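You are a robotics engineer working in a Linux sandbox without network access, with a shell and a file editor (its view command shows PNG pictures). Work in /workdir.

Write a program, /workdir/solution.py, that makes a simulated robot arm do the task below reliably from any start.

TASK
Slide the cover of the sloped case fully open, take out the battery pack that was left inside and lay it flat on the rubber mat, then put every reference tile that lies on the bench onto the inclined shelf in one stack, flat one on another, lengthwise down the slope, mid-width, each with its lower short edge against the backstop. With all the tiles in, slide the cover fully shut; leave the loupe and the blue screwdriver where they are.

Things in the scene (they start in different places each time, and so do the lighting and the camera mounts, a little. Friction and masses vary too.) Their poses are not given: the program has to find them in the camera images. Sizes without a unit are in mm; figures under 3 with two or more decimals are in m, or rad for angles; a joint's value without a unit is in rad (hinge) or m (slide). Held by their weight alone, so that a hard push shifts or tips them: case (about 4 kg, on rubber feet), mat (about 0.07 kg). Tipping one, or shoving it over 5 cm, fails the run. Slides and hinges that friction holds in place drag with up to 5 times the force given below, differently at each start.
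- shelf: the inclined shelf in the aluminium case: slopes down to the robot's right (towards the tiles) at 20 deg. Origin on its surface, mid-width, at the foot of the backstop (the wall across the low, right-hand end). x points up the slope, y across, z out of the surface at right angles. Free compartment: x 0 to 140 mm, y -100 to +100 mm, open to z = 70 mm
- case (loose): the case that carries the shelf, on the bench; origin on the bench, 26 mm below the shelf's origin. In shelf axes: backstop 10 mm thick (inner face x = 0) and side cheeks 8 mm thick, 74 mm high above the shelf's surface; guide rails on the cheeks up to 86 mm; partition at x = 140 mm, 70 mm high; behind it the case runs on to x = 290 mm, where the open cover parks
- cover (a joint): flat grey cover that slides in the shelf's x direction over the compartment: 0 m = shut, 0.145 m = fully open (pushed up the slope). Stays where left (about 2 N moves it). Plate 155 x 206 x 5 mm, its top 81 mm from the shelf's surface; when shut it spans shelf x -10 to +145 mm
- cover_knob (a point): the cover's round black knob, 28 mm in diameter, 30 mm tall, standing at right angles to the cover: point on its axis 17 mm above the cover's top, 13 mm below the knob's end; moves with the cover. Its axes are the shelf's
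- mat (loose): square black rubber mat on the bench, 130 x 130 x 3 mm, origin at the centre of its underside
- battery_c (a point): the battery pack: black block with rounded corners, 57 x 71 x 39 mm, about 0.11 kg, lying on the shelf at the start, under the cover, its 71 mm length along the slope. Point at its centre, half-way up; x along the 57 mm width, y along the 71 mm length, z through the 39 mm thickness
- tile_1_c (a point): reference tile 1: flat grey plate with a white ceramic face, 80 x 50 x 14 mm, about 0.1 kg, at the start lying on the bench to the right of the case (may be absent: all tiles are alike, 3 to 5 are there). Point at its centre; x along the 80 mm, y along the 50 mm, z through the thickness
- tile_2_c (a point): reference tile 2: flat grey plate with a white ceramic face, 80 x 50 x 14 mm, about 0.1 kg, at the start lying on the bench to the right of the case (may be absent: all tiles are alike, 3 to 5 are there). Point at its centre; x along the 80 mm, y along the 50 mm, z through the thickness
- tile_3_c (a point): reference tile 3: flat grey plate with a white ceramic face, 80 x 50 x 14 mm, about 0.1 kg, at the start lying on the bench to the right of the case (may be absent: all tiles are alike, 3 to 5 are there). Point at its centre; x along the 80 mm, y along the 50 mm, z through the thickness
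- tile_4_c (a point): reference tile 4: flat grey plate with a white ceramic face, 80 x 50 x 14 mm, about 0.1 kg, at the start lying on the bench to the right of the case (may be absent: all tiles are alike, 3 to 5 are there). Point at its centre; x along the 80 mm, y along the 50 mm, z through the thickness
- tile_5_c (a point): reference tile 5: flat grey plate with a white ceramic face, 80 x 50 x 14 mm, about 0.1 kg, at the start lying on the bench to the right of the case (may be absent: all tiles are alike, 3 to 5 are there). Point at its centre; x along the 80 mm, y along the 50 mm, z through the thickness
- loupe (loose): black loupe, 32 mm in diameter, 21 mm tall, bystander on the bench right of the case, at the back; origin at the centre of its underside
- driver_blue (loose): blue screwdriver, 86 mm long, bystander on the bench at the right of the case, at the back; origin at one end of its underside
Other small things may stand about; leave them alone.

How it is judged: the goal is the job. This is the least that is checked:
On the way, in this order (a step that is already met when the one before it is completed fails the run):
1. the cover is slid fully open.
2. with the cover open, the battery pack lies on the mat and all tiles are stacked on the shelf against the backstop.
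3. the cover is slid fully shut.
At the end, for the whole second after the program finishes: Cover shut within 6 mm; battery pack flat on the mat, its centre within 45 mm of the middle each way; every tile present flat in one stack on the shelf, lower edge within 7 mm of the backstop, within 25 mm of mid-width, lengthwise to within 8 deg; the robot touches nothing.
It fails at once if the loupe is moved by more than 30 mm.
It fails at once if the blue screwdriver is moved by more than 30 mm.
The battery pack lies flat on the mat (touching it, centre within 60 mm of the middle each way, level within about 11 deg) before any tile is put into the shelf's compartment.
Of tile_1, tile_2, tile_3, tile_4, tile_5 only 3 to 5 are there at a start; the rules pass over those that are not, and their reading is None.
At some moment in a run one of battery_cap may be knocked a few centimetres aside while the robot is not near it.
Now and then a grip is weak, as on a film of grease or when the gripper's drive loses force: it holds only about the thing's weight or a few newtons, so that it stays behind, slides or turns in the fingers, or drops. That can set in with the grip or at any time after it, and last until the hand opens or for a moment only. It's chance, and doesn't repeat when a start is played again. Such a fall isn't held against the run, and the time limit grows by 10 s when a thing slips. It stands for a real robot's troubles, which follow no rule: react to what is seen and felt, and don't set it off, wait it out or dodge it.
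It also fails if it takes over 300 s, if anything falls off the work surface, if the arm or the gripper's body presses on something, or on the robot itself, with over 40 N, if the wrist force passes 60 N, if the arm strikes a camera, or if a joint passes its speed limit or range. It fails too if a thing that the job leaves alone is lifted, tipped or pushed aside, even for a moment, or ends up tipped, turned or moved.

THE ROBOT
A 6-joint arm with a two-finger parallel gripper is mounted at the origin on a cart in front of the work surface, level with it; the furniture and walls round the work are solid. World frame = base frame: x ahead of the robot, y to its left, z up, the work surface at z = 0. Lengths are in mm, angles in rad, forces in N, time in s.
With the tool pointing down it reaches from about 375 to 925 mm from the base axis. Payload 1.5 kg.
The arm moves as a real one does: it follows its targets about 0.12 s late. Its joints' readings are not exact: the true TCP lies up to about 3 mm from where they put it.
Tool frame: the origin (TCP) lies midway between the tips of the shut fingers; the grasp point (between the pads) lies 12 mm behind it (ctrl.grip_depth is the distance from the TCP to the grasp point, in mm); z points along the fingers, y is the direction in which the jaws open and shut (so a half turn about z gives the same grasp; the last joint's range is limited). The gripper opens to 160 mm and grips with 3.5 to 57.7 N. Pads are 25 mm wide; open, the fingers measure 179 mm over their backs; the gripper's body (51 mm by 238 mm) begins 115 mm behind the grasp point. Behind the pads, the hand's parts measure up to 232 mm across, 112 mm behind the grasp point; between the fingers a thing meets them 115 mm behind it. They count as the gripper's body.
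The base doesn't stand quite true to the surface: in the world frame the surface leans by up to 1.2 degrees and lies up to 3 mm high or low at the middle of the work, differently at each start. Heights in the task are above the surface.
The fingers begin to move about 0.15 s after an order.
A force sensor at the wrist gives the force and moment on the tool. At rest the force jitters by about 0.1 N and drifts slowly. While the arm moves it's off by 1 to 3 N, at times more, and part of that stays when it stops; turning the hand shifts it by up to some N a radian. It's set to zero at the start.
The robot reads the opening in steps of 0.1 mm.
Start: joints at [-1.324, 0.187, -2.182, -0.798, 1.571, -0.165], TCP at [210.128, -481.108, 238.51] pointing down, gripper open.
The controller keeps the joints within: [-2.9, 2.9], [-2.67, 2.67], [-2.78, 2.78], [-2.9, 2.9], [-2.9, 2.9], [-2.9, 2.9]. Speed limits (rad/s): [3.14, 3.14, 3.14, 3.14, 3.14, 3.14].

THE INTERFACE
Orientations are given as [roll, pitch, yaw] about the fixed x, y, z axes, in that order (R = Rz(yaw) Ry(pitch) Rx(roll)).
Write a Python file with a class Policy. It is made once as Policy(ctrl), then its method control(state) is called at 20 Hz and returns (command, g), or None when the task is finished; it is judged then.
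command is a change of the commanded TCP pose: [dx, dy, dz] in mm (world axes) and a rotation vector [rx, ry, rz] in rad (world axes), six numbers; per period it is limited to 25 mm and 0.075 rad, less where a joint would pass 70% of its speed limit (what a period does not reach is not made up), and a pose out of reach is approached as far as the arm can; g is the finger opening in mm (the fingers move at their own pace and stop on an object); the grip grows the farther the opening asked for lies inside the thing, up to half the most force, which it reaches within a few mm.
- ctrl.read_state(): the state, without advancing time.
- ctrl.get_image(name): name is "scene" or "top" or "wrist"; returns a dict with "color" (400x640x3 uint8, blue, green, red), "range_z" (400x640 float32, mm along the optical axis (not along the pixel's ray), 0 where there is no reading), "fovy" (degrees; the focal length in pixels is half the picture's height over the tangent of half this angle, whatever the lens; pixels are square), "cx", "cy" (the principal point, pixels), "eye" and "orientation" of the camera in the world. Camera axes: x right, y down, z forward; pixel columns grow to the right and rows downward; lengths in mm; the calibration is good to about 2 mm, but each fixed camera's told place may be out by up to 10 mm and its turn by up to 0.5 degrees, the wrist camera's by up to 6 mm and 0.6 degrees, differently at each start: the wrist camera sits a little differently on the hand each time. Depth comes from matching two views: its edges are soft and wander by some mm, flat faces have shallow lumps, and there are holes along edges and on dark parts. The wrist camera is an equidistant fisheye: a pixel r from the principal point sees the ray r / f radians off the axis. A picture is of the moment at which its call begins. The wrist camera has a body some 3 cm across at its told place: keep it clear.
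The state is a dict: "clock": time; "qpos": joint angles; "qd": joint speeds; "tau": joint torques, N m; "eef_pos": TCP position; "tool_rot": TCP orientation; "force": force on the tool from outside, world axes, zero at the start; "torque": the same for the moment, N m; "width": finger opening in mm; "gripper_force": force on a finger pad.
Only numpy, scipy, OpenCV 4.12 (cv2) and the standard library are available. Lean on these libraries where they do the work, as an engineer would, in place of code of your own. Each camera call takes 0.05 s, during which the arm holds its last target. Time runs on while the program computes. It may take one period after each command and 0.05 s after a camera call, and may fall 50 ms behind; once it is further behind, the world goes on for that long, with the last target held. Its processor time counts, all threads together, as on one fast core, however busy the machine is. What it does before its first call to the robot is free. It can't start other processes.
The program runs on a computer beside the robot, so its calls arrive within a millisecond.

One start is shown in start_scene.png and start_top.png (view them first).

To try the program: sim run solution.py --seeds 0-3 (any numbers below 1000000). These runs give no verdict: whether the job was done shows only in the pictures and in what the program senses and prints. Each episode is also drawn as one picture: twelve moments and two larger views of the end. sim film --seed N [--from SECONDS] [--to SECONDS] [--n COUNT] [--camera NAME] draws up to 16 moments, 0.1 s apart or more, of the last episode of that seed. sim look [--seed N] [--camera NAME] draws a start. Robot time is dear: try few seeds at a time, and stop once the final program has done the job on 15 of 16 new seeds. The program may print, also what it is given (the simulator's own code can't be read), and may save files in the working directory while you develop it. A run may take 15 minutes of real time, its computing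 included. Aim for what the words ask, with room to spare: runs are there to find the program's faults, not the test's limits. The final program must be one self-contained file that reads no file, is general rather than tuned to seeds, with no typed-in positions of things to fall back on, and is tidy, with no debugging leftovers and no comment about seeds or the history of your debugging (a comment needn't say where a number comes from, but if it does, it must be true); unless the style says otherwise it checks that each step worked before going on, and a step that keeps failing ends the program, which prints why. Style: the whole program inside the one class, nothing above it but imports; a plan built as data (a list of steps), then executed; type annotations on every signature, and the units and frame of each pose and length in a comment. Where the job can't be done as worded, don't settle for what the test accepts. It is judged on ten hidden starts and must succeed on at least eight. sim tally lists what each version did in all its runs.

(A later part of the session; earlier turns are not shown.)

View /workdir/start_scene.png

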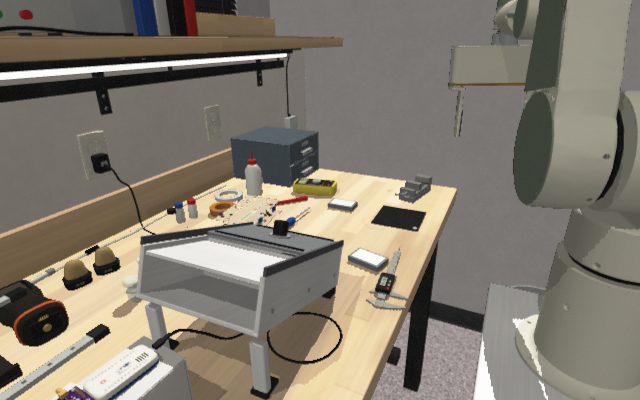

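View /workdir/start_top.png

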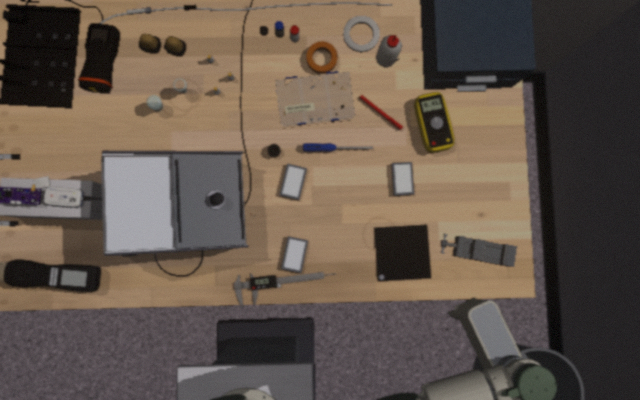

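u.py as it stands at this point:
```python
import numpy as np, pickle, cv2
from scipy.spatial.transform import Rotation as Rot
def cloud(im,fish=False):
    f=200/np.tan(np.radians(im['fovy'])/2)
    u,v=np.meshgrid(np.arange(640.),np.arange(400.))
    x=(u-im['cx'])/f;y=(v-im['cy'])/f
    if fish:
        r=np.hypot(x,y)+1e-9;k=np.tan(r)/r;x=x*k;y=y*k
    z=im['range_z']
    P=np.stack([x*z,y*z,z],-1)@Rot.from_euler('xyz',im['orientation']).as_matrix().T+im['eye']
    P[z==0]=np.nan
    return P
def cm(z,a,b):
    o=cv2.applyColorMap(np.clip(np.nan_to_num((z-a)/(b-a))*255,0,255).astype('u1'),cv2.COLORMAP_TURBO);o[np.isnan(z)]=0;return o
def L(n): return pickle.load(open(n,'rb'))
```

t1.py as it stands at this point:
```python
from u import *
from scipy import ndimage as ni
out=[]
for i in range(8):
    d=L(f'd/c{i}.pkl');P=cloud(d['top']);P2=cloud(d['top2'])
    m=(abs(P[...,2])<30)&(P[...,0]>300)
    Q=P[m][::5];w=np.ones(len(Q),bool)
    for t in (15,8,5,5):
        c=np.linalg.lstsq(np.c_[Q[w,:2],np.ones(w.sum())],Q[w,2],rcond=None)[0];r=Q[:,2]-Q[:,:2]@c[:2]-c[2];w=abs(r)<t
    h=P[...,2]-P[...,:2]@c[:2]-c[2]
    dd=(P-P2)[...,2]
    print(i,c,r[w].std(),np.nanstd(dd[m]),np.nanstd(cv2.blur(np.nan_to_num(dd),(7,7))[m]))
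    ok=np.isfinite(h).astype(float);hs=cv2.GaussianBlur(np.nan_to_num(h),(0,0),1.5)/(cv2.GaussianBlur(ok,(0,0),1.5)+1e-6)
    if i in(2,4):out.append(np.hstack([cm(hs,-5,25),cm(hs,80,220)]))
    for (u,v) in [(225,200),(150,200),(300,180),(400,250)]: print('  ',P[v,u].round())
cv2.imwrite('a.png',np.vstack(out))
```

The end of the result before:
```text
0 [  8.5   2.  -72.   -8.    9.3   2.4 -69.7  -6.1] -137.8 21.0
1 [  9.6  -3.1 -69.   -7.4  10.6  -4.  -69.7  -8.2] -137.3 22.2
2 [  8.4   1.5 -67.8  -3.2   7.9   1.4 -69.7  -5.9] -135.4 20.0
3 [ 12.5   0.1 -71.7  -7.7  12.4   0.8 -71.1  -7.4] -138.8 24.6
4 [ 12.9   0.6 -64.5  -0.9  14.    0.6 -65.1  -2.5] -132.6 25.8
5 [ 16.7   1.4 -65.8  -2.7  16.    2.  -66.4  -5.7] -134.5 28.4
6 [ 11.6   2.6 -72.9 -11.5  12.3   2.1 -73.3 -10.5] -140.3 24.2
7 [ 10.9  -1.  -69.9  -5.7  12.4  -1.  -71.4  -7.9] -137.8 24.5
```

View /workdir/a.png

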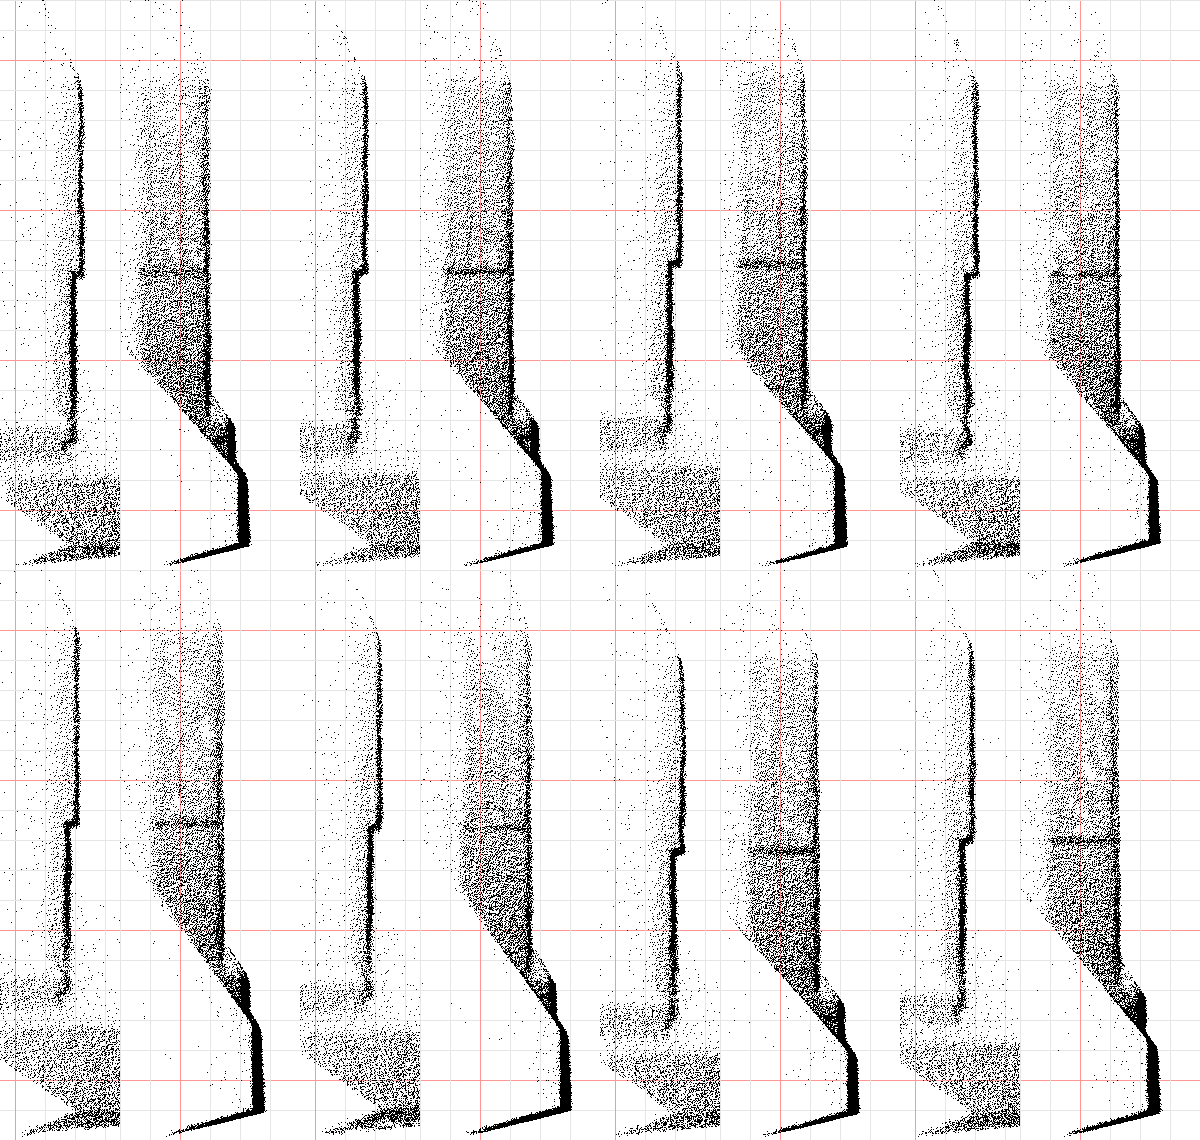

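```bash
cd /workdir; cat > solution.py <<'E'
from itertools import product
from typing import Any, Callable, Generator, Iterator, NamedTuple, Optional, Sequence

import cv2
import numpy as np
from scipy import ndimage
from scipy.spatial.transform import Rotation


class Policy:
    """Opens the case, moves the battery to the mat, stacks the tiles and shuts the case.

    Lengths are in mm, angles in rad, forces in N and times in s. A pose is a 4x4 matrix.
    Frames:
      world  the robot's base.
      tool   origin at the TCP, z along the fingers, y along the jaws, camera on the +x side.
      bench  origin on the work surface, z out of it, x ahead of the robot.
      shelf  origin at the foot of the backstop, x up the slope, z out of the shelf.
      block  a tile or the battery: origin at its centre, x length, y width, z thickness.
    """

    Routine = Generator[tuple[np.ndarray, float], None, Any]  # yields one command per period

    class Fault(Exception):
        """A step did not work."""

    class Step(NamedTuple):
        name: str
        action: Callable
        arguments: tuple
        tries: int

    class View(NamedTuple):
        points: np.ndarray   # per pixel: mm, world
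        normals: np.ndarray  # per pixel: unit vector, world
        solid: np.ndarray    # per pixel: a trustworthy point that is not on the hand
        grey: np.ndarray     # per pixel: brightness
        eye: np.ndarray      # mm, world

    PERIOD = 0.05  # s

    TILE = np.array([80.0, 50.0, 14.0])     # mm, block
    BATTERY = np.array([71.0, 57.0, 39.0])  # mm, block
    MAT_SIDE, MAT_THICKNESS = 130.0, 3.0    # mm

    SLOPE = np.radians(20.0)                         # rad, shelf against bench
    CASE_ENDS, CASE_HALF_WIDTH = (-10.0, 290.0), 108.0  # mm, shelf x and y
    CHEEK_Y, PARTITION_X = 100.0, 140.0              # mm, shelf
    COVER_Z, RAIL_Z, KNOB_Z = 81.0, 86.0, 111.0      # mm, shelf: their tops
    KNOB_RADIUS = 14.0                               # mm
    KNOB_SHUT, KNOB_OPEN = 55.0, 200.0               # mm, shelf x of the knob's axis
    CARRY_Z, CLEAR_Z = 100.0, 130.0                  # mm, shelf: TCP over backstop, over knob

    WIDE_OPEN = 160.0                                # mm between the pads
    PAD_HALF_WIDTH, FINGER_THICKNESS = 12.5, 9.5     # mm, tool x and y
    BODY_EDGE_Z = -135.0                             # mm, tool: the body's edge in the wrist view
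    TIP_GAP = 3.0                                    # mm, fingertips above a held block's underside
    WRIST_LENGTH, WRIST_OFFSET = 276.0, 86.0         # mm: wrist behind TCP, beside the arm's plane
    DOWN = np.diag([1.0, -1.0, -1.0, 1.0])           # the tool pointing down a frame's z axis

    def __init__(self, ctrl: Any) -> None:
        self.ctrl = ctrl
        self.state: dict = {}
        self.target = np.eye(4)                 # commanded tool pose: mm, world
        self.opening = self.WIDE_OPEN           # commanded opening: mm
        self.camera_error = np.zeros(3)         # wrist camera's points less the truth: mm, tool
        self.bench = np.eye(4)                  # mm, world
        self.shelf = np.eye(4)                  # mm, world
        self.mat = np.eye(4)                    # middle of the mat's top: mm, world
        self.homes: list[np.ndarray] = []       # the tiles' poses at the start: mm, world
        self.waiting: list[np.ndarray] = []     # the homes not yet picked from
        self.held: Optional[np.ndarray] = None  # pose of the block in the hand: mm, tool
        self.held_size = self.TILE              # mm, block
        self.let_go_at = np.zeros(3)            # where the hand last had a block: mm, world
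        self.plan = [
            self.Step("calibrate the wrist camera", self.calibrate_camera, (), 3),
            self.Step("survey the bench", self.survey, (), 3),
            self.Step("open the cover", self.slide_cover, (self.KNOB_OPEN,), 4),
            self.Step("lay the battery on the mat", self.move_battery, (True,), 6),
            self.Step("stack the tiles", self.stack_tiles, (), 10),
            self.Step("check the battery before shutting", self.move_battery, (False,), 4),
            self.Step("shut the cover", self.slide_cover, (self.KNOB_SHUT,), 4),
            self.Step("check the battery at the end", self.move_battery, (False,), 4),
        ]
        self.commands = self.execute()

    def control(self, state: dict) -> Optional[tuple[np.ndarray, float]]:
        self.state = state
        return next(self.commands, None)

    def execute(self) -> Routine:
        """Runs the plan; a step that uses up its tries ends the program."""
        self.target = self.tool()
        for step in self.plan:
            for attempt in range(1, step.tries + 1):
                try:
                    if attempt > 1:
                        yield from self.recover()
                    yield from step.action(*step.arguments)
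                    print(f"{self.state['clock']:.1f} s: {step.name}: done")
                    break
                except self.Fault as fault:
                    print(f"{self.state['clock']:.1f} s: {step.name}: try {attempt}: {fault}")
            else:
                print(f"Stopping: could not {step.name} in {step.tries} tries.")
                return

    # ---------------------------------------------------------------- steps

    def calibrate_camera(self) -> Routine:
        """Measures the wrist camera's offset from how it sees the open hand."""
        yield from self.set_opening(self.WIDE_OPEN)
        self.camera_error = np.zeros(3)
        image = self.ctrl.get_image("wrist")
        seen = self.unproject("wrist", image, image["range_z"])[image["range_z"] > 0]
        x, y, z = self.local(self.tool(), seen).T  # mm, tool
        errors = []  # mm, tool x and y, one pair for each finger
        for side in (-1, 1):
            pad_y = side * self.state["width"] / 2
            finger = (z > -55) & (z < -10) & (abs(y - pad_y) < 20) & (abs(x) < 25)
            if finger.sum() < 100:
                raise self.Fault("the fingers are not in the picture")
            front = np.percentile(x[finger], 80)
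            inner = np.median(y[finger & (x < front - 5) & (x > front - 18)])
            front = np.median(x[finger & (abs((y - inner) * side - self.FINGER_THICKNESS / 2) < 2)])
            errors.append([front - self.PAD_HALF_WIDTH, inner - pad_y])
        edge = np.percentile(z[(abs(y) < 50) & (z < -120) & (z > -160)], 98)
        error = np.append(np.mean(errors, axis=0), edge - self.BODY_EDGE_Z)
        if not np.linalg.norm(error) < 15:
            raise self.Fault(f"a camera offset of {error.round(1)} mm is not believable")
        self.camera_error = error

    def survey(self) -> Routine:
        """Finds bench, case, mat and tiles from above, then looks closer with the wrist camera."""
        top = self.capture("top")
        level = top.points[top.solid & (abs(top.points[..., 2]) < 35)]
        self.bench = self.fit_plane(level[::7], (15, 8, 5, 4))
        self.shelf = self.find_case(top)
        mat = self.find_mat(top)
        spots = self.tile_sized_spots(top)
        self.mat = self.find_mat((yield from self.look_at(mat[:3, 3])))
        view = yield from self.look_at(np.mean(spots + [mat[:3, 3]], axis=0))
        tiles = self.find_blocks(view, self.TILE)
        for spot in spots:
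            if self.nearest(tiles, spot, 35) is None:
                view = yield from self.look_at(spot)
                tiles += [tile for tile in self.find_blocks(view, self.TILE)
                          if self.nearest(tiles, tile[:3, 3], 35) is None]
        if not 3 <= len(tiles) <= 5:
            raise self.Fault(f"{len(tiles)} tiles seen, not 3 to 5")
        self.homes = sorted(tiles, key=lambda tile: self.distance(tile, self.gate()))
        self.waiting = list(self.homes)

    def slide_cover(self, goal: float) -> Routine:
        """Pushes the knob with shut fingers to the end stop at `goal` (mm, shelf x)."""
        way = 1.0 if goal == self.KNOB_OPEN else -1.0
        knob = yield from self.look_at_cover()  # mm, shelf
        behind = way * (self.KNOB_RADIUS + self.PAD_HALF_WIDTH)  # mm, shelf x: TCP to knob
        push_z = self.COVER_Z + 10  # mm, shelf
        start = knob[0] - behind - way * 7  # mm, shelf x
        self.opening = 0.0
        yield from self.move(self.over_shelf(start, knob[1], self.CLEAR_Z))
        yield from self.move(self.over_shelf(start, knob[1], push_z), speed=80)
        yield from self.settle()
        free = self.state["force"]
        along = way * self.shelf[:3, 0]
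        drag = 10.0  # N, the most that friction can take
        if way * (goal - knob[0]) > 25:
            yield from self.move(self.over_shelf(start + way * 12, knob[1], push_z), speed=20)
            yield from self.move(self.over_shelf(goal - behind - way * 8, knob[1], push_z), speed=80)
            drag = (free - self.state["force"]) @ along
        yield from self.feel(along, 35, drag + 5, zero=free)
        yield from self.move(self.shifted(self.target, -6 * along), speed=40, limit=45)
        yield from self.rise()
        knob = yield from self.look_at_cover()
        if way * (goal - knob[0]) > 3.5:
            raise self.Fault(f"the cover is {abs(goal - knob[0]):.0f} mm short of its stop")

    def move_battery(self, in_case: bool) -> Routine:
        """Brings the battery to the middle of the mat, unless it is seen to lie there."""
        if in_case:
            view = yield from self.look_into_case()
            found = self.find_blocks(view, self.BATTERY)
        if not in_case or not found:
            view, found = yield from self.search(self.BATTERY, [self.mat[:3, 3]])
        if self.on_mat(found[0]):
            return
        yield from self.pick(view, found[0], self.BATTERY)
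        yield from self.set_down()
        view = yield from self.look_at(self.mat[:3, 3])
        if not any(self.on_mat(battery) for battery in self.find_blocks(view, self.BATTERY)):
            raise self.Fault("the battery is not flat in the middle of the mat")

    def stack_tiles(self) -> Routine:
        """Adds tiles until the stack is complete; one that lies badly goes back to the bench."""
        for _ in range(3 * len(self.homes)):
            view = yield from self.look_into_case()
            inside = [tile for tile in self.find_blocks(view, self.TILE) if self.over_case(tile)]
            count, tidy = self.inspect_stack(view, inside)
            if tidy and count >= len(self.homes):
                return
            if tidy:
                view, tile = yield from self.next_tile()
                yield from self.pick(view, tile, self.TILE)
                yield from self.put_on_stack(count)
            else:
                print(f"{self.state['clock']:.1f} s: a tile lies badly in the case")
                view, tile = yield from self.find_stray(view)
                yield from self.pick(view, tile, self.TILE)
                yield from self.set_down()
        raise self.Fault("the stack does not get complete")

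    def recover(self) -> Routine:
        """After a fault: empties the hand and brings it clear of everything."""
        yield from self.settle()
        if self.held is not None:
            yield from self.rise()
            yield from self.set_down()
        yield from self.rise()

    # ---------------------------------------------------------------- handling blocks

    def pick(self, view: View, block: np.ndarray, size: np.ndarray) -> Routine:
        """Grips a block (pose: mm, world; size: mm, block) and lifts it."""
        grasp, width, opening = self.choose_grasp(view, block, size)
        axis = grasp[:3, 2]
        self.opening = opening
        yield from self.move(self.raised(grasp))
        yield from self.set_opening(opening)
        yield from self.move(self.shifted(grasp, -(size[2] + 4) * axis), speed=160, limit=12)
        yield from self.settle()
        yield from self.move(self.shifted(grasp, -4 * axis), speed=50, limit=8)
        if (yield from self.feel(axis, 4, 4, speed=10)):
            yield from self.move(self.shifted(self.target, -1.5 * axis))
        yield from self.set_opening(width - 12)
        if abs(self.state["width"] - width) > 4:
            felt = self.state["width"]
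            yield from self.set_opening(opening)
            raise self.Fault(f"the fingers shut to {felt:.0f} mm, not {width:.0f} mm")
        self.held, self.held_size = np.linalg.inv(self.tool()) @ block, size
        self.held[1, 3] = 0.0
        if self.over_case(block):
            away = self.shelf[:3, :3] @ [4, 0, 8]  # mm, world: off the backstop
            yield from self.move(self.shifted(self.target, away), speed=40)
        yield from self.rise()
        if self.over_case(block):
            exit_pose = self.target.copy()  # mm, world
            height = self.local(self.shelf, exit_pose[:3, 3])[2]  # mm, shelf
            exit_pose[:3, 3] = self.gate()[:3, 3] + (height - self.CARRY_Z) * self.shelf[:3, 2]
            yield from self.move(exit_pose)

    def put_on_stack(self, count: int) -> Routine:
        """Lays the held tile on `count` others and slides it against the backstop by feel."""
        if not self.held_squarely():
            yield from self.set_down()
            return
        gap = 6.0  # mm, shelf x: between tile and backstop on the way down
        centre = [self.TILE[0] / 2 + gap, 0.0, (count + 0.5) * self.TILE[2]]  # mm, shelf
        for pose in (self.gate(), self.over_shelf(centre[0], 0, self.CARRY_Z)):
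            yield from self.move(pose)
            if not (yield from self.measure_held()) or not self.held_squarely():
                raise self.Fault("the tile has turned in the fingers")
        turn = 0.0 if self.held[0, 0] > 0 else np.pi
        hand = self.shelf @ self.pose(centre, [0, 0, turn]) @ np.linalg.inv(self.held)  # mm, world
        slope, up = self.shelf[:3, 0], self.shelf[:3, 2]
        yield from self.move(self.shifted(hand, 20 * up), speed=150, limit=10)
        yield from self.move(self.shifted(hand, 4 * up), speed=50, limit=10)
        yield from self.settle()
        if not (yield from self.feel(-up, 9, 2.5)):
            print(f"{self.state['clock']:.1f} s: the stack was not felt under the tile")
        yield from self.move(self.shifted(self.target, 1.0 * up))
        yield from self.settle()
        yield from self.feel(-slope, gap + 5, 2.5)
        yield from self.release()

    def set_down(self) -> Routine:
        """Lays the held battery flat on the mat, or the held tile in an emptied place."""
        planned = self.held
        yield from self.measure_held()
        if self.over_case(self.target):
            yield from self.move(self.raised(self.gate()))
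        if self.held_size is self.BATTERY:
            places = [self.mat @ self.pose([0, 0, self.BATTERY[2] / 2])]  # mm, world
        else:
            places = self.free_homes()
        hand = self.choose_release(places, [self.held, planned])  # mm, world
        up = self.bench[:3, 2]
        yield from self.move(self.shifted(hand, 70 * up))
        yield from self.move(self.shifted(hand, 35 * up), speed=120, limit=10)
        yield from self.settle()
        if not (yield from self.feel(-up, 30, 4, speed=30)):
            yield from self.feel(-up, 14, 2.5)
        yield from self.release()

    def release(self) -> Routine:
        """Lets go of the held block and draws the hand back."""
        self.held = None
        yield from self.set_opening(self.state["width"] + 16)
        yield from self.rise()

    def measure_held(self) -> Routine:
        """Updates the block's pose in the hand from a picture; returns whether it was seen."""
        yield from self.settle()
        expected = self.tool() @ self.held  # mm, world
        blocks = self.find_blocks(self.capture("wrist"), self.held_size)
        block = self.nearest(blocks, expected[:3, 3], 25)
        if block is None:
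            return False
        twins = [block @ np.diag([a, b, a * b, 1]) for a, b in product((1, -1), repeat=2)]
        block = max(twins, key=lambda twin: np.sum(twin[:3, :3] * expected[:3, :3]))
        self.held = np.linalg.inv(self.tool()) @ block
        return True

    def held_squarely(self) -> bool:
        """Whether the tile's length lies along the tool's x axis, as stacking needs."""
        return abs(self.held[0, 0]) > np.cos(0.2)

    def choose_grasp(self, view: View, block: np.ndarray,
                     size: np.ndarray) -> tuple[np.ndarray, float, float]:
        """The plainest grasp with room: tool pose (mm, world), width held and opening (mm)."""
        points = view.points[::2, ::2][view.solid[::2, ::2]]  # mm, world
        beside = (abs(self.local(block, points)) > size / 2 + 3).any(axis=1)
        reach = np.linalg.norm(points - block[:3, 3], axis=1)  # mm
        tall = self.local(self.bench, points)[:, 2] > 25
        obstacles = np.vstack([points[beside & (reach < 80)],
                               points[tall & (reach >= 80) & (reach < 350)][::6], self.case_walls()])
        options = product((0, 1), (0, 0.3, -0.3, 0.55, -0.55, 0.8, -0.8), (0, 12, -12, 24, -24),
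                          (18, 8), (1, -1), (0, 1))
        grasps = []
        for across, pitch, shift, play, face, half_turn in options:
            height = self.TIP_GAP + self.PAD_HALF_WIDTH * abs(np.sin(pitch)) - size[2] / 2
            grasp = (block @ np.diag([1, face, face, 1]) @ self.pose(turn=[0, 0, across * np.pi / 2])
                     @ self.pose([shift, 0, height], [0, pitch, 0])
                     @ self.pose(turn=[0, 0, half_turn * np.pi]) @ self.DOWN)
            if self.reachable(grasp):
                cost = (1.5 * across + 4 * abs(pitch) + abs(shift) / 15 + 8 / play
                        + self.tilt(grasp) + 0.1 * self.angle_between(grasp, self.target))
                grasps.append((cost, grasp, size[1 - across], size[1 - across] + play))
        for _, grasp, width, opening in sorted(grasps, key=lambda option: option[0]):
            if self.hand_fits(grasp, opening, obstacles):
                return grasp, width, opening
        raise self.Fault("there is no room for the fingers round the block")

    def choose_release(self, places: list[np.ndarray], holds: list[np.ndarray]) -> np.ndarray:
        """A tool pose that lays a block held as in `holds` (mm, tool) at a place (mm, world)."""
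        walls = self.case_walls()
        for held, place in product(holds, places):
            for turns in ((0, np.pi), (np.pi / 2, -np.pi / 2)):
                hands = [place @ self.pose(turn=[0, 0, turn]) @ np.linalg.inv(held) for turn in turns]
                for hand in sorted(hands, key=lambda pose: self.angle_between(pose, self.target)):
                    if self.reachable(hand) and self.hand_fits(hand, self.state["width"] + 16, walls):
                        return hand
        raise self.Fault("there is nowhere to lay the block down")

    def hand_fits(self, hand: np.ndarray, opening: float, obstacles: np.ndarray) -> bool:
        """Whether the hand at a pose misses the obstacle points (all mm, world)."""
        x, y, z = self.local(hand, obstacles).T  # mm, tool
        fingers = ((abs(x) < self.PAD_HALF_WIDTH + 3) & (z < -1.5) & (abs(y) > opening / 2 - 6)
                   & (abs(y) < opening / 2 + self.FINGER_THICKNESS + 3))
        body = (abs(x) < 31) & (abs(y) < 124) & (z < -118)
        wrist = (abs(x) < 100) & (abs(y) < 100) & (z < -175)
        return fingers.sum() < 3 and (body | wrist).sum() < 3

    def case_walls(self) -> np.ndarray:
        """Points (mm, world) over the backstop, partition and cheeks, seen or not."""
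        low, high = self.CASE_ENDS
        half = self.CASE_HALF_WIDTH
        walls = [([low, 0, self.PARTITION_X], np.arange(-half, half, 5), np.linspace(0, 74, 12)),
                 (np.arange(low, high, 5), [-half, half], np.linspace(0, self.RAIL_Z, 12))]
        points = np.vstack([np.reshape(np.meshgrid(*wall), (3, -1)).T for wall in walls])  # mm, shelf
        return points @ self.shelf[:3, :3].T + self.shelf[:3, 3]

    def free_homes(self) -> list[np.ndarray]:
        """The tiles' first places (mm, world) that are now empty, farthest from the case first."""
        taken = self.waiting[1:] if len(self.waiting) == len(self.homes) else self.waiting
        return [home for home in self.homes[::-1] if self.nearest(taken, home[:3, 3], 1) is None]

    # ---------------------------------------------------------------- looking

    def look_from(self, pose: np.ndarray) -> Routine:
        """Returns the wrist camera's view with the open hand at a pose (mm, world)."""
        self.opening = self.WIDE_OPEN
        yield from self.move(pose)
        yield from self.set_opening(self.WIDE_OPEN)
        yield from self.settle()
        return self.capture("wrist")

    def look_at(self, spot: np.ndarray) -> Routine:
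        """Returns a view from above of the bench round a spot (mm, world)."""
        x, y, _ = self.local(self.bench, spot)  # mm, bench
        self.opening = self.WIDE_OPEN
        pose = self.bench @ self.pose([x - 20, y, 120]) @ self.DOWN  # mm, world
        radius = np.linalg.norm(pose[:2, 3])  # mm from the base axis
        pose[:2, 3] *= np.clip(radius, 400, 750) / radius
        return (yield from self.look_from(self.raised(pose)))

    def look_at_cover(self) -> Routine:
        """Locates the case from its outline and returns the knob's place (mm, shelf)."""
        view = yield from self.look_from(self.over_shelf(115, 0, 200))
        self.shelf = self.find_case(view)
        points = self.local(self.shelf, view.points[view.solid])  # mm, shelf
        end = points[(abs(points[:, 2] - self.KNOB_Z) < 4) & (abs(points[:, 1]) < 30)
                     & (points[:, 0] > 0) & (points[:, 0] < self.CASE_ENDS[1])]
        if len(end) < 50:
            raise self.Fault("the cover's knob is not in sight")
        end = end[np.linalg.norm(end - np.median(end, axis=0), axis=1) < 1.6 * self.KNOB_RADIUS]
        centre, _ = cv2.minEnclosingCircle(end[:, :2].astype(np.float32))
        return np.array(centre)

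    def look_into_case(self) -> Routine:
        """Returns a view of the open compartment, and locates the shelf from its inner faces."""
        view = yield from self.look_from(self.over_shelf(45, 0, self.CLEAR_Z))
        self.shelf = self.fit_compartment(view)
        return view

    def search(self, size: np.ndarray, spots: list[np.ndarray]) -> Routine:
        """Looks for a block at the spots (mm, world), then round where one was last let go.

        Returns the view and the poses (mm, world) of the blocks in it that lie outside the case.
        """
        ring = [(0, 0), (0, -120), (110, -30), (-110, -30), (0, -260), (170, 110), (-170, 110)]  # mm, world
        for spot in spots + [self.let_go_at + [x, y, 0] for x, y in ring]:
            view = yield from self.look_at(spot)
            found = [block for block in self.find_blocks(view, size) if not self.over_case(block)]
            found.sort(key=lambda block: np.linalg.norm(block[:2, 3] - spot[:2]))
            if found and np.linalg.norm(found[0][:2, 3] - spot[:2]) > 60:
                closer = yield from self.look_at(found[0][:3, 3])
                again = self.nearest(self.find_blocks(closer, size), found[0][:3, 3], 30)
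                if again is not None:
                    return closer, [again]
            if found:
                return view, found
        raise self.Fault("the block is nowhere to be seen")

    def next_tile(self) -> Routine:
        """Returns a view and the pose (mm, world) of the bench tile to take next."""
        view, found = yield from self.search(self.TILE, [home[:3, 3] for home in self.waiting[:1]])
        self.waiting = self.waiting[1:]
        return view, found[0]

    def find_stray(self, view: View) -> Routine:
        """Returns a view and the pose (mm, world) of the tile to take back out of the case."""
        stacked = None
        for x, y in ((-30, 0), (110, 0), (45, 60), (45, -60), (45, 0)):  # mm, shelf
            tiles = [tile for tile in self.find_blocks(view, self.TILE) if self.over_case(tile)]
            for tile in sorted(tiles, key=lambda pose: -self.local(self.shelf, pose[:3, 3])[2]):
                if not self.stack_level(tile):
                    return view, tile
                stacked = stacked or (view, tile)
            view = yield from self.look_from(self.over_shelf(x, y, self.CLEAR_Z + 10))
        if stacked is None:
            raise self.Fault("something in the case is not recognised as a tile")
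        return stacked

    # ---------------------------------------------------------------- judging what is seen

    def on_mat(self, battery: np.ndarray) -> bool:
        """Whether the battery (mm, world) lies flat near the middle of the mat."""
        pose = np.linalg.inv(self.mat) @ battery  # mm, from the middle of the mat's top
        return (abs(pose[:2, 3]).max() < 22 and abs(pose[2, 2]) > np.cos(0.1)
                and abs(pose[2, 3] - self.BATTERY[2] / 2) < 6)

    def over_case(self, pose: np.ndarray) -> bool:
        """Whether a pose (mm, world) lies in or over the case."""
        x, y, _ = self.local(self.shelf, pose[:3, 3])  # mm, shelf
        return self.CASE_ENDS[0] < x < self.CASE_ENDS[1] and abs(y) < self.CASE_HALF_WIDTH

    def stack_level(self, tile: np.ndarray) -> int:
        """The layer (from 1) in which a tile (mm, world) lies as it should, or 0 if it doesn't."""
        pose = np.linalg.inv(self.shelf) @ tile  # mm, shelf
        x, y, z = pose[:3, 3]
        level = z / self.TILE[2] + 0.5
        good = (x < self.TILE[0] / 2 + 3.5 and abs(y) < 7 and abs(level - round(level)) < 0.25
                and abs(pose[1, 0]) < 0.07 and abs(pose[2, 2]) > np.cos(0.06))
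        return round(level) if good else 0

    def inspect_stack(self, view: View, tiles: list[np.ndarray]) -> tuple[int, bool]:
        """The number of tiles in the stack, and whether the compartment holds nothing else."""
        count = max([self.stack_level(tile) for tile in tiles], default=0)
        x, y, z = self.local(self.shelf, view.points[view.solid]).T  # mm, shelf
        inside = (x > 6) & (x < self.PARTITION_X - 14) & (abs(y) < self.CHEEK_Y - 8) & (z > 7) & (z < 110)
        stack = (x < self.TILE[0] + 6) & (abs(y) < self.TILE[1] / 2 + 10) & (z < count * self.TILE[2] + 6)
        return count, (inside & ~stack).sum() < 60

    # ---------------------------------------------------------------- pictures

    def unproject(self, camera: str, image: dict, depth: np.ndarray) -> np.ndarray:
        """The point (mm, world) of each pixel, given its depth (mm along the optical axis)."""
        rows, columns = np.indices(depth.shape, dtype=np.float32)
        focal = depth.shape[0] / 2 / np.tan(np.radians(image["fovy"]) / 2)  # pixels
        x, y = (columns - image["cx"]) / focal, (rows - image["cy"]) / focal
        eye = np.asarray(image["eye"])  # mm, world
        if camera == "wrist":
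            angle = np.hypot(x, y) + 1e-9
            stretch = np.tan(angle) / angle
            x, y = x * stretch, y * stretch
            eye = eye - self.tool()[:3, :3] @ self.camera_error
        turn = Rotation.from_euler("xyz", image["orientation"]).as_matrix()
        return (np.dstack([x * depth, y * depth, depth]) @ turn.T + eye).astype(np.float32)

    def capture(self, camera: str) -> View:
        """Averages three pictures into a surface with small holes filled."""
        images = [self.ctrl.get_image(camera) for _ in range(3)]
        total = sum(image["range_z"] for image in images)
        count = sum((image["range_z"] > 0).astype(np.float32) for image in images)
        support = cv2.GaussianBlur(count, (0, 0), 2.5)
        filled = cv2.GaussianBlur(total, (0, 0), 2.5) / np.maximum(support, 1e-6)
        depth = cv2.medianBlur(np.where(count > 0, total / np.maximum(count, 1), filled), 3)
        points = self.unproject(camera, images[0], depth)
        smooth = cv2.GaussianBlur(points, (0, 0), 1.5)
        normals = np.cross(np.gradient(smooth, axis=0), np.gradient(smooth, axis=1))
        normals /= np.linalg.norm(normals, axis=2, keepdims=True) + 1e-9
        eye = np.asarray(images[0]["eye"])
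        rays = eye - points
        facing = (normals * rays).sum(axis=2) / (np.linalg.norm(rays, axis=2) + 1e-9)
        x, y, z = np.moveaxis(self.local(self.tool(), points), 2, 0)  # mm, tool
        beyond_pad = abs(y) - self.state["width"] / 2  # mm, tool y
        fingers = (abs(x) < 22) & (beyond_pad > -1) & (beyond_pad < 20) & (z < 12)
        body = (abs(x) < 100) & (abs(y) < 130) & (z < -105)
        solid = (support > 0.15) & (facing > 0.3) & ~fingers & ~body
        return self.View(points, normals, solid, images[0]["color"].max(axis=2), eye)

    def regions(self, mask: np.ndarray, least: int) -> Iterator[np.ndarray]:
        """The connected parts of a mask that have at least `least` pixels."""
        count, labels, stats, _ = cv2.connectedComponentsWithStats(mask.astype(np.uint8), connectivity=4)
        return (labels == label for label in range(1, count) if stats[label, cv2.CC_STAT_AREA] >= least)

    def fit_plane(self, points: np.ndarray, bands: Sequence[float]) -> np.ndarray:
        """A frame (mm, world), z up, on the plane of the points within ever narrower bands (mm)."""
        kept = points = points.astype(float)
        for band in (*bands, bands[-1]):
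            centre = kept.mean(axis=0)
            normal = np.linalg.eigh(np.cov(kept.T))[1][:, 0]
            close = abs((points - centre) @ normal) < band
            kept = points[close] if close.sum() > 10 else kept
        turn, _ = Rotation.align_vectors([normal if normal[2] > 0 else -normal], [[0, 0, 1]])
        return self.pose(centre, turn.as_rotvec())

    def fit_rectangle(self, plane: np.ndarray, points: np.ndarray) -> tuple[np.ndarray, np.ndarray]:
        """The least rectangle in a plane round points: pose (mm, world; x lengthwise), sides (mm)."""
        (x, y), sides, degrees = cv2.minAreaRect(self.local(plane, points)[:, :2].astype(np.float32))
        yaw = np.radians(degrees if sides[0] >= sides[1] else degrees + 90)
        return plane @ self.pose([x, y, 0], [0, 0, yaw]), np.sort(sides)[::-1]

    def find_case(self, view: View) -> np.ndarray:
        """The shelf's pose (mm, world), from the sloping top of the case."""
        height = self.local(self.bench, view.points)[..., 2]  # mm, bench
        outline = np.array([np.ptp(self.CASE_ENDS), 2 * self.CASE_HALF_WIDTH])  # mm, shelf
        raised = ndimage.binary_closing(view.solid, iterations=3) & (height > 85) & (height < 230)
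        for region in self.regions(ndimage.binary_opening(raised, iterations=2), 5000):
            normal = np.median(view.normals[region], axis=0) @ self.bench[:3, :3]  # bench
            if abs(np.arctan2(np.hypot(*normal[:2]), normal[2]) - self.SLOPE) > 0.12:
                continue
            frame = (self.bench @ self.pose(turn=[0, 0, np.arctan2(-normal[1], -normal[0])])
                     @ self.pose(turn=[0, -self.SLOPE, 0]))
            points = view.points[region & view.solid]
            z = self.local(frame, points)[:, 2]  # mm, out of the slope
            cover = self.fit_plane(points[abs(z - np.percentile(z, 75)) < 6], (4, 2.5, 1.5))
            top, sides = self.fit_rectangle(cover, points[self.local(cover, points)[:, 2] > -20])
            if abs(sides - outline).max() < 25:
                top = top @ self.pose(turn=[0, 0, 0 if top[2, 0] > 0 else np.pi])
                return top @ self.pose([-np.mean(self.CASE_ENDS), 0, -self.COVER_Z])
        raise self.Fault("the case is not in sight")

    def fit_compartment(self, view: View) -> np.ndarray:
        """The shelf's pose (mm, world) that best fits its floor, backstop and cheeks."""
        faces = [(2, 0.0), (0, 0.0), (1, self.CHEEK_Y), (1, -self.CHEEK_Y)]  # shelf axis, mm
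        seen, normals = view.points[::2, ::2].reshape(-1, 3), view.normals[::2, ::2].reshape(-1, 3)
        shelf = self.shelf
        for band in (8, 4, 2, 2):  # mm
            points = self.local(shelf, seen)
            within = (points > [10, -90, 10]) & (points < [125, 90, 64])  # mm, shelf: off the edges
            rows, errors = [], []
            for axis, level in faces:
                face = points[np.delete(within, axis, axis=1).all(axis=1)
                              & (abs(points[:, axis] - level) < band)
                              & (abs(normals @ shelf[:3, axis]) > 0.9)]
                if axis != 1 and len(face) < 50:
                    raise self.Fault("the inside of the case is not in sight")
                normal = np.broadcast_to(np.eye(3)[axis], face.shape)
                rows.append(np.hstack([normal, np.cross(face, normal)]))
                errors.append(face[:, axis] - level)
            change = np.linalg.lstsq(np.vstack(rows), np.concatenate(errors), rcond=None)[0]
            shelf = shelf @ self.pose(change[:3], change[3:])
        return shelf

    def find_mat(self, view: View) -> np.ndarray:
        """The pose (mm, world) of the middle of the mat's top: a dark, low square."""
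        height = self.local(self.bench, view.points)[..., 2]  # mm, bench
        low = view.solid & (abs(height) < 25)
        dark = low & (view.grey < 0.45 * np.median(view.grey[low]))
        for region in self.regions(ndimage.binary_opening(dark, iterations=2), 1000):
            points = view.points[region]
            plane = self.bench @ self.pose([0, 0, np.median(height[region])])
            mat, sides = self.fit_rectangle(plane, points)
            if abs(sides - self.MAT_SIDE).max() < 15:
                return mat
        raise self.Fault("the mat is not in sight")

    def tile_sized_spots(self, view: View) -> list[np.ndarray]:
        """Where (mm, world) a coarse view shows something like a tile, beyond the case's low end."""
        height = cv2.GaussianBlur(self.local(self.bench, view.points)[..., 2], (0, 0), 1.0)  # mm, bench
        spots = []
        for region in self.regions(ndimage.binary_opening(height > 7, iterations=3), 300):
            pose, sides = self.fit_rectangle(self.bench, view.points[region])
            if (abs(sides - self.TILE[:2]).max() < 14 and abs(np.median(height[region]) - self.TILE[2]) < 6
                    and self.local(self.shelf, pose[:3, 3])[0] < 0):
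                spots.append(pose[:3, 3])
        return spots

    def find_blocks(self, view: View, size: np.ndarray) -> list[np.ndarray]:
        """Poses (mm, world) of the blocks of a size (mm, block) that show a whole, broad face."""
        evenness = np.linalg.norm(cv2.blur(view.normals, (5, 5)), axis=2)
        flat = ndimage.binary_opening(view.solid & (evenness > 0.99), iterations=2)
        faces = [axes for axes in ([0, 1, 2], [0, 2, 1], [1, 2, 0]) if size[axes[1]] > 25]
        blocks = []
        for core in self.regions(flat, 250):
            if np.ptp(view.points[core], axis=0).max() > 110:
                continue
            plane = self.fit_plane(view.points[core], (3, 1.5))
            around = view.points[cv2.dilate(core.astype(np.uint8), np.ones((13, 13))).astype(bool)]
            points = around[abs(self.local(plane, around)[:, 2]) < 2]
            if len(points) < 250:
                continue
            face, sides = self.fit_rectangle(plane, points)
            axes = min(faces, key=lambda order: abs(sides - size[order[:2]]).max())
            if abs(sides - size[axes[:2]]).max() > 8:
                continue
            if face[:3, 2] @ (view.eye - face[:3, 3]) < 0:
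                face = face @ self.DOWN
            block = face @ self.pose([0, 0, -size[axes[2]] / 2])
            block[:3, axes] = face[:3, :3]
            block[:3, 1] = np.cross(block[:3, 2], block[:3, 0])
            blocks.append(block)
        return blocks

    # ---------------------------------------------------------------- motion

    def command(self, pose: np.ndarray) -> Routine:
        """Commands a tool pose (mm, world) for one period and watches the grip."""
        turn = Rotation.from_matrix(pose[:3, :3] @ self.target[:3, :3].T).as_rotvec()
        change = np.concatenate([pose[:3, 3] - self.target[:3, 3], turn])
        self.target = pose
        yield change, float(self.opening)
        if self.held is not None:
            self.let_go_at = np.array(self.state["eef_pos"])
            if self.state["width"] < self.opening + 4:
                self.held = None
                raise self.Fault("the block slipped out of the fingers")

    def move(self, goal: np.ndarray, speed: float = 300.0, limit: float = 25.0) -> Routine:
        """Moves straight to a pose (mm, world) at up to `speed` (mm/s); stops at `limit` (N).

        Tilt and heading are blended apart, so the last joint never turns through its stop.
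        """
        start, end = self.coordinates(self.target), self.coordinates(goal)
        length, angle = np.linalg.norm((end - start)[:3]), np.linalg.norm((end - start)[3:])
        duration = max(1.5 * length / speed, np.sqrt(6 * length / 900), 1.5 * angle / 1.3, np.sqrt(angle))
        zero = self.state["force"]
        for phase in np.linspace(0, 1, int(duration / self.PERIOD) + 2)[1:]:
            now = start + (end - start) * phase ** 2 * (3 - 2 * phase)
            before = self.tool()
            yield from self.command(self.pose(now[:3], [*now[3:5], 0])
                                    @ self.pose(turn=[0, 0, now[5]]) @ self.DOWN)
            if np.linalg.norm(self.state["force"] - zero) > limit:
                yield from self.command(self.shifted(self.target, np.clip(
                    before[:3, 3] - self.target[:3, 3], -14, 14)))
                raise self.Fault("the hand met something on its way")

    def feel(self, direction: np.ndarray, length: float, force: float, speed: float = 6.0,
             zero: Optional[np.ndarray] = None) -> Routine:
        """Creeps up to `length` (mm) along a world direction; returns whether `force` (N) was met."""
        zero = self.state["force"] if zero is None else zero
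        stride = speed * self.PERIOD  # mm
        for _ in range(round(length / stride)):
            yield from self.command(self.shifted(self.target, stride * direction))
            if (zero - self.state["force"]) @ direction > force:
                yield from self.command(self.shifted(self.target, -2.5 * stride * direction))
                return True
        return False

    def settle(self) -> Routine:
        """Waits for the arm to catch up; the next move starts from where it has come to rest."""
        for _ in range(5):
            yield from self.command(self.target)
        self.target = self.tool()

    def set_opening(self, opening: float) -> Routine:
        """Asks for an opening (mm) and waits until the fingers are there or have stopped."""
        self.opening = opening
        widths = [self.state["width"]]  # mm
        while abs(widths[-1] - opening) > 1 and len(widths) < 40:
            if len(widths) > 8 and np.ptp(widths[-4:]) < 0.25:
                break
            yield from self.command(self.target)
            widths.append(self.state["width"])

    def rise(self) -> Routine:
        """Draws the hand back along the fingers until it is free to travel."""
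        yield from self.move(self.raised(self.target), speed=200)

    def raised(self, pose: np.ndarray) -> np.ndarray:
        """A tool pose (mm, world) drawn back until hand and load clear the bench and the case."""
        spread = self.opening / 2 + self.FINGER_THICKNESS  # mm, tool y
        lowest = np.array([[0, spread, 0], [0, -spread, 0]])  # mm, tool
        over_case = self.CLEAR_Z - 10  # mm, shelf z
        if self.held is not None:
            corners = np.array(list(product((-0.5, 0.5), repeat=3))) * self.held_size  # mm, block
            lowest = corners @ self.held[:3, :3].T + self.held[:3, 3]
            over_case = self.CARRY_Z - 5
        lowest = lowest @ pose[:3, :3].T + pose[:3, 3]  # mm, world
        back = max((level - self.local(frame, lowest)[:, 2].min()) / max(-pose[:3, 2] @ frame[:3, 2], 0.5)
                   for frame, level in ((self.bench, 55.0), (self.shelf, over_case)))  # mm
        return self.shifted(pose, -max(back, 0.0) * pose[:3, 2])

    def reachable(self, pose: np.ndarray) -> bool:
        """Whether a tool pose (mm, world) keeps the arm well inside its joints' ranges."""
        if self.tilt(pose) > 0.88:
            return False
        wrist = pose[:3, 3] - self.WRIST_LENGTH * pose[:3, 2]  # mm, world
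        radius = np.hypot(*wrist[:2])  # mm from the base axis
        if not 350 < radius < 800:
            return False
        first_joint = np.arctan2(wrist[1], wrist[0]) - np.arcsin(self.WRIST_OFFSET / radius)
        unturned = np.cross(pose[:3, 2], [-np.sin(first_joint), np.cos(first_joint), 0])
        return unturned @ pose[:3, 0] / np.linalg.norm(unturned) > np.cos(2.45)

    # ---------------------------------------------------------------- geometry

    def tool(self) -> np.ndarray:
        """The measured tool pose (mm, world)."""
        return self.pose(self.state["eef_pos"], Rotation.from_euler("xyz", self.state["tool_rot"]).as_rotvec())

    def over_shelf(self, x: float, y: float, z: float) -> np.ndarray:
        """The tool pose (mm, world) square to the shelf with the TCP at x, y, z (mm, shelf)."""
        return self.shelf @ self.pose([x, y, z]) @ self.DOWN

    def gate(self) -> np.ndarray:
        """The tool pose (mm, world) outside the backstop by which loads enter and leave."""
        return self.over_shelf(-75, 0, self.CARRY_Z)

    def coordinates(self, pose: np.ndarray) -> np.ndarray:
        """A tool pose as position (mm, world), tilt about x and y, and heading (rad, world)."""
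        tilt, _ = Rotation.align_vectors([-pose[:3, 2]], [[0, 0, 1]])
        x, y, _ = tilt.inv().apply(pose[:3, 0])
        middle = np.arctan2(pose[1, 3], pose[0, 3]) - self.WRIST_OFFSET / np.hypot(*pose[:2, 3])
        heading = (np.arctan2(y, x) - middle + np.pi) % (2 * np.pi) - np.pi + middle
        return np.concatenate([pose[:3, 3], tilt.as_rotvec()[:2], [heading]])

    @staticmethod
    def pose(position: Sequence[float] = (0, 0, 0), turn: Sequence[float] = (0, 0, 0)) -> np.ndarray:
        """A pose from a position (mm) and a rotation vector (rad), both in its parent frame."""
        matrix = np.eye(4)
        matrix[:3, :3] = cv2.Rodrigues(np.array(turn, dtype=float))[0]
        matrix[:3, 3] = position
        return matrix

    @staticmethod
    def shifted(pose: np.ndarray, offset: np.ndarray) -> np.ndarray:
        """A pose moved by an offset (both mm, world)."""
        moved = pose.copy()
        moved[:3, 3] += offset
        return moved

    @staticmethod
    def local(frame: np.ndarray, points: np.ndarray) -> np.ndarray:
        """Points (mm, world) in the axes of a frame (mm, world)."""
        return (points - frame[:3, 3]) @ frame[:3, :3]

    @staticmethod
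    def nearest(poses: list[np.ndarray], point: np.ndarray, within: float) -> Optional[np.ndarray]:
        """The pose nearest a point (mm, world), if there is one `within` (mm) of it."""
        gaps = [np.linalg.norm(pose[:3, 3] - point) for pose in poses]
        return poses[np.argmin(gaps)] if gaps and min(gaps) < within else None

    @staticmethod
    def distance(first: np.ndarray, second: np.ndarray) -> float:
        """The distance (mm) between two poses (mm, world)."""
        return np.linalg.norm(first[:3, 3] - second[:3, 3])

    @staticmethod
    def angle_between(first: np.ndarray, second: np.ndarray) -> float:
        """The turn (rad) between two poses (mm, world)."""
        return np.linalg.norm(cv2.Rodrigues(first[:3, :3] @ second[:3, :3].T)[0])

    @staticmethod
    def tilt(pose: np.ndarray) -> float:
        """How far (rad) a tool pose (mm, world) is from pointing straight down."""
        return np.arccos(np.clip(-pose[2, 2], -1, 1))
E
cat > hook.py <<'E'

import pickle, os
Base=Policy
class Policy(Base):
    V=True
    def __init__(s,ctrl):
        super().__init__(ctrl); s.log=[]; s.n=0; s.key=None
    def control(s,st):
        r=super().control(st)
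        s.log.append((st,s.target.copy(),s.opening,s.held is not None))
        if r is None or len(s.log)%100==0: pickle.dump(s.log,open(f'/workdir/d/{s.key}/log.pkl','wb')) if r is None else None
        if s.held is not None:
            w=st['gripper_force']<15
            if w!=getattr(s,'wk',False): s.p('WEAK' if w else 'firm',st['gripper_force'],st['width'],st['eef_pos'].round(),f=1)
            s.wk=w
        else: s.wk=False
        return r
    def p(s,*a,f=0):
        if s.V or f: print(f"  [{s.state['clock']:.1f}]",*a)
    def capture(s,c):
        v=super().capture(c)
        if s.key is None:
            s.key=int(v.eye[0]*1000); os.makedirs(f'/workdir/d/{s.key}',exist_ok=True); print('key',s.key,'cam',s.camera_error.round(1))
            for f in os.listdir(f'/workdir/d/{s.key}'): os.remove(f'/workdir/d/{s.key}/'+f)
        pickle.dump(((v.points,v.normals.astype('f2'),v.solid,v.grey,v.eye),s.state,s.bench,s.shelf),open(f"/workdir/d/{s.key}/{s.state['clock']:05.1f}.pkl",'wb'))
        return v
    def feel(s,d,l,f,**k):
        p0=s.tool()[:3,3];z=k.get('zero',s.state['force'])
        r=yield from super().feel(d,l,f,**k)
        if r or l not in(4,30): s.p('feel',r,l,'went %.1f F %.1f/%.1f'%((s.tool()[:3,3]-p0)@d,(z-s.state['force'])@d,f),s.local(s.shelf,s.tool()[:3,3]).round(1))
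        return r
    def look_at_cover(s):
        o=s.shelf
        k=yield from super().look_at_cover()
        s.p('knob',k.round(1),'shelf d',s.fmt(np.linalg.inv(o)@s.shelf),f=1); return k
    def fmt(s,T): return f"{T[:3,3].round(1)} {Rotation.from_matrix(T[:3,:3]).as_euler('xyz',degrees=True).round(1)}"
    def fit_compartment(s,v):
        r=super().fit_compartment(v); s.p('comp',s.fmt(np.linalg.inv(s.shelf)@r)); return r
    def measure_held(s):
        o=s.held
        r=yield from super().measure_held(); s.p('held',r,s.fmt(s.held),'was',o[:3,3].round(1),round(s.state['gripper_force'],1)); return r
    def inspect_stack(s,v,t):
        r=super().inspect_stack(v,t); s.p('stack',r[0],bool(r[1]),[s.fmt(np.linalg.inv(s.shelf)@x) for x in t],f=1); return r
    def on_mat(s,b):
        s.p('bat',s.fmt(np.linalg.inv(s.mat)@b),f=1); return super().on_mat(b)
    def choose_grasp(s,v,b,z):
        r=super().choose_grasp(v,b,z); s.p('grasp',s.fmt(b),'|',s.fmt(np.linalg.inv(b)@r[0]),r[1],r[2]); return r
np.set_printoptions(suppress=True)
E
cat > t4.py <<'E'
from u import *
from solution import Policy
import time
np.set_printoptions(suppress=True,precision=1)
class C:
    def get_image(s,n): return s.d[n]
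def fmt(T): return f"{T[:3,3].round(1)} {Rot.from_matrix(T[:3,:3]).as_euler('xyz',degrees=True).round(1)}"
if __name__=='__main__':
  c=C()
  for i in (0,1,2,3,5,6,7,4):
    c.d=L(f'd/c{i}.pkl');p=Policy(c);p.state=c.d['st'];list(p.calibrate_camera())
    t=time.time();top=p.capture('top');t1=time.time()-t
    p.bench=p.fit_plane(top.points[top.solid&(abs(top.points[...,2])<35)][::7],(15,8,5,4));p.shelf=p.find_case(top)
    print(i,p.camera_error,fmt(p.shelf),p.local(p.bench,p.shelf[:3,3])[2].round(1),fmt(p.find_mat(top)),len(p.tile_sized_spots(top)),t1,time.time()-t)
  D,_=L('d/w.pkl')
  for st,w,_ in D:
    c.d={'wrist':w};p.state=st;v=p.capture('wrist');t=time.time();B=p.find_blocks(v,p.TILE);print([fmt(b) for b in B],len(p.find_blocks(v,p.BATTERY)),time.time()-t)
    p.target=p.tool()
    if B: t=time.time();print(fmt(p.choose_grasp(v,B[0],p.TILE)[0]),time.time()-t)
E
python3 t4.py; df -h . | tail -1
```

```text
0 [-3.6  2.2 -2.8] [538.3  19.8  33.5] [ -0.2 -20.5  96. ] 25.8 [ 409.  -372.8    5.3] [ 0.2 -0.7 85.3] 3 0.04778575897216797 0.10454869270324707
1 [-2.4 -3.5 -2.3] [529.6  48.9  21.5] [  0.9 -20.9  95.6] 25.5 [ 402.4 -364.9   -0.6] [ 1.1 -0.3 88.9] 3 0.04192471504211426 0.09719014167785645
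2 [-4.3  1.4 -0.4] [535.6  13.6  36.5] [ -0.2 -21.4  84.2] 24.6 [ 421.1 -370.8    8.2] [-0.3 -1.  86. ] 4 0.04296445846557617 0.0966501235961914
/dev/vda        252G  1.8G   80G   3% /
Traceback (most recent call last):
  File "/workdir/t4.py", line 14, in <module>
    print(i,p.camera_error,fmt(p.shelf),p.local(p.bench,p.shelf[:3,3])[2].round(1),fmt(p.find_mat(top)),len(p.tile_sized_spots(top)),t1,time.time()-t)
                                                                                       ~~~~~~~~~~^^^^^
  File "/workdir/solution.py", line 598, in find_mat
    raise self.Fault("the mat is not in sight")
solution.Policy.Fault: the mat is not in sight
```

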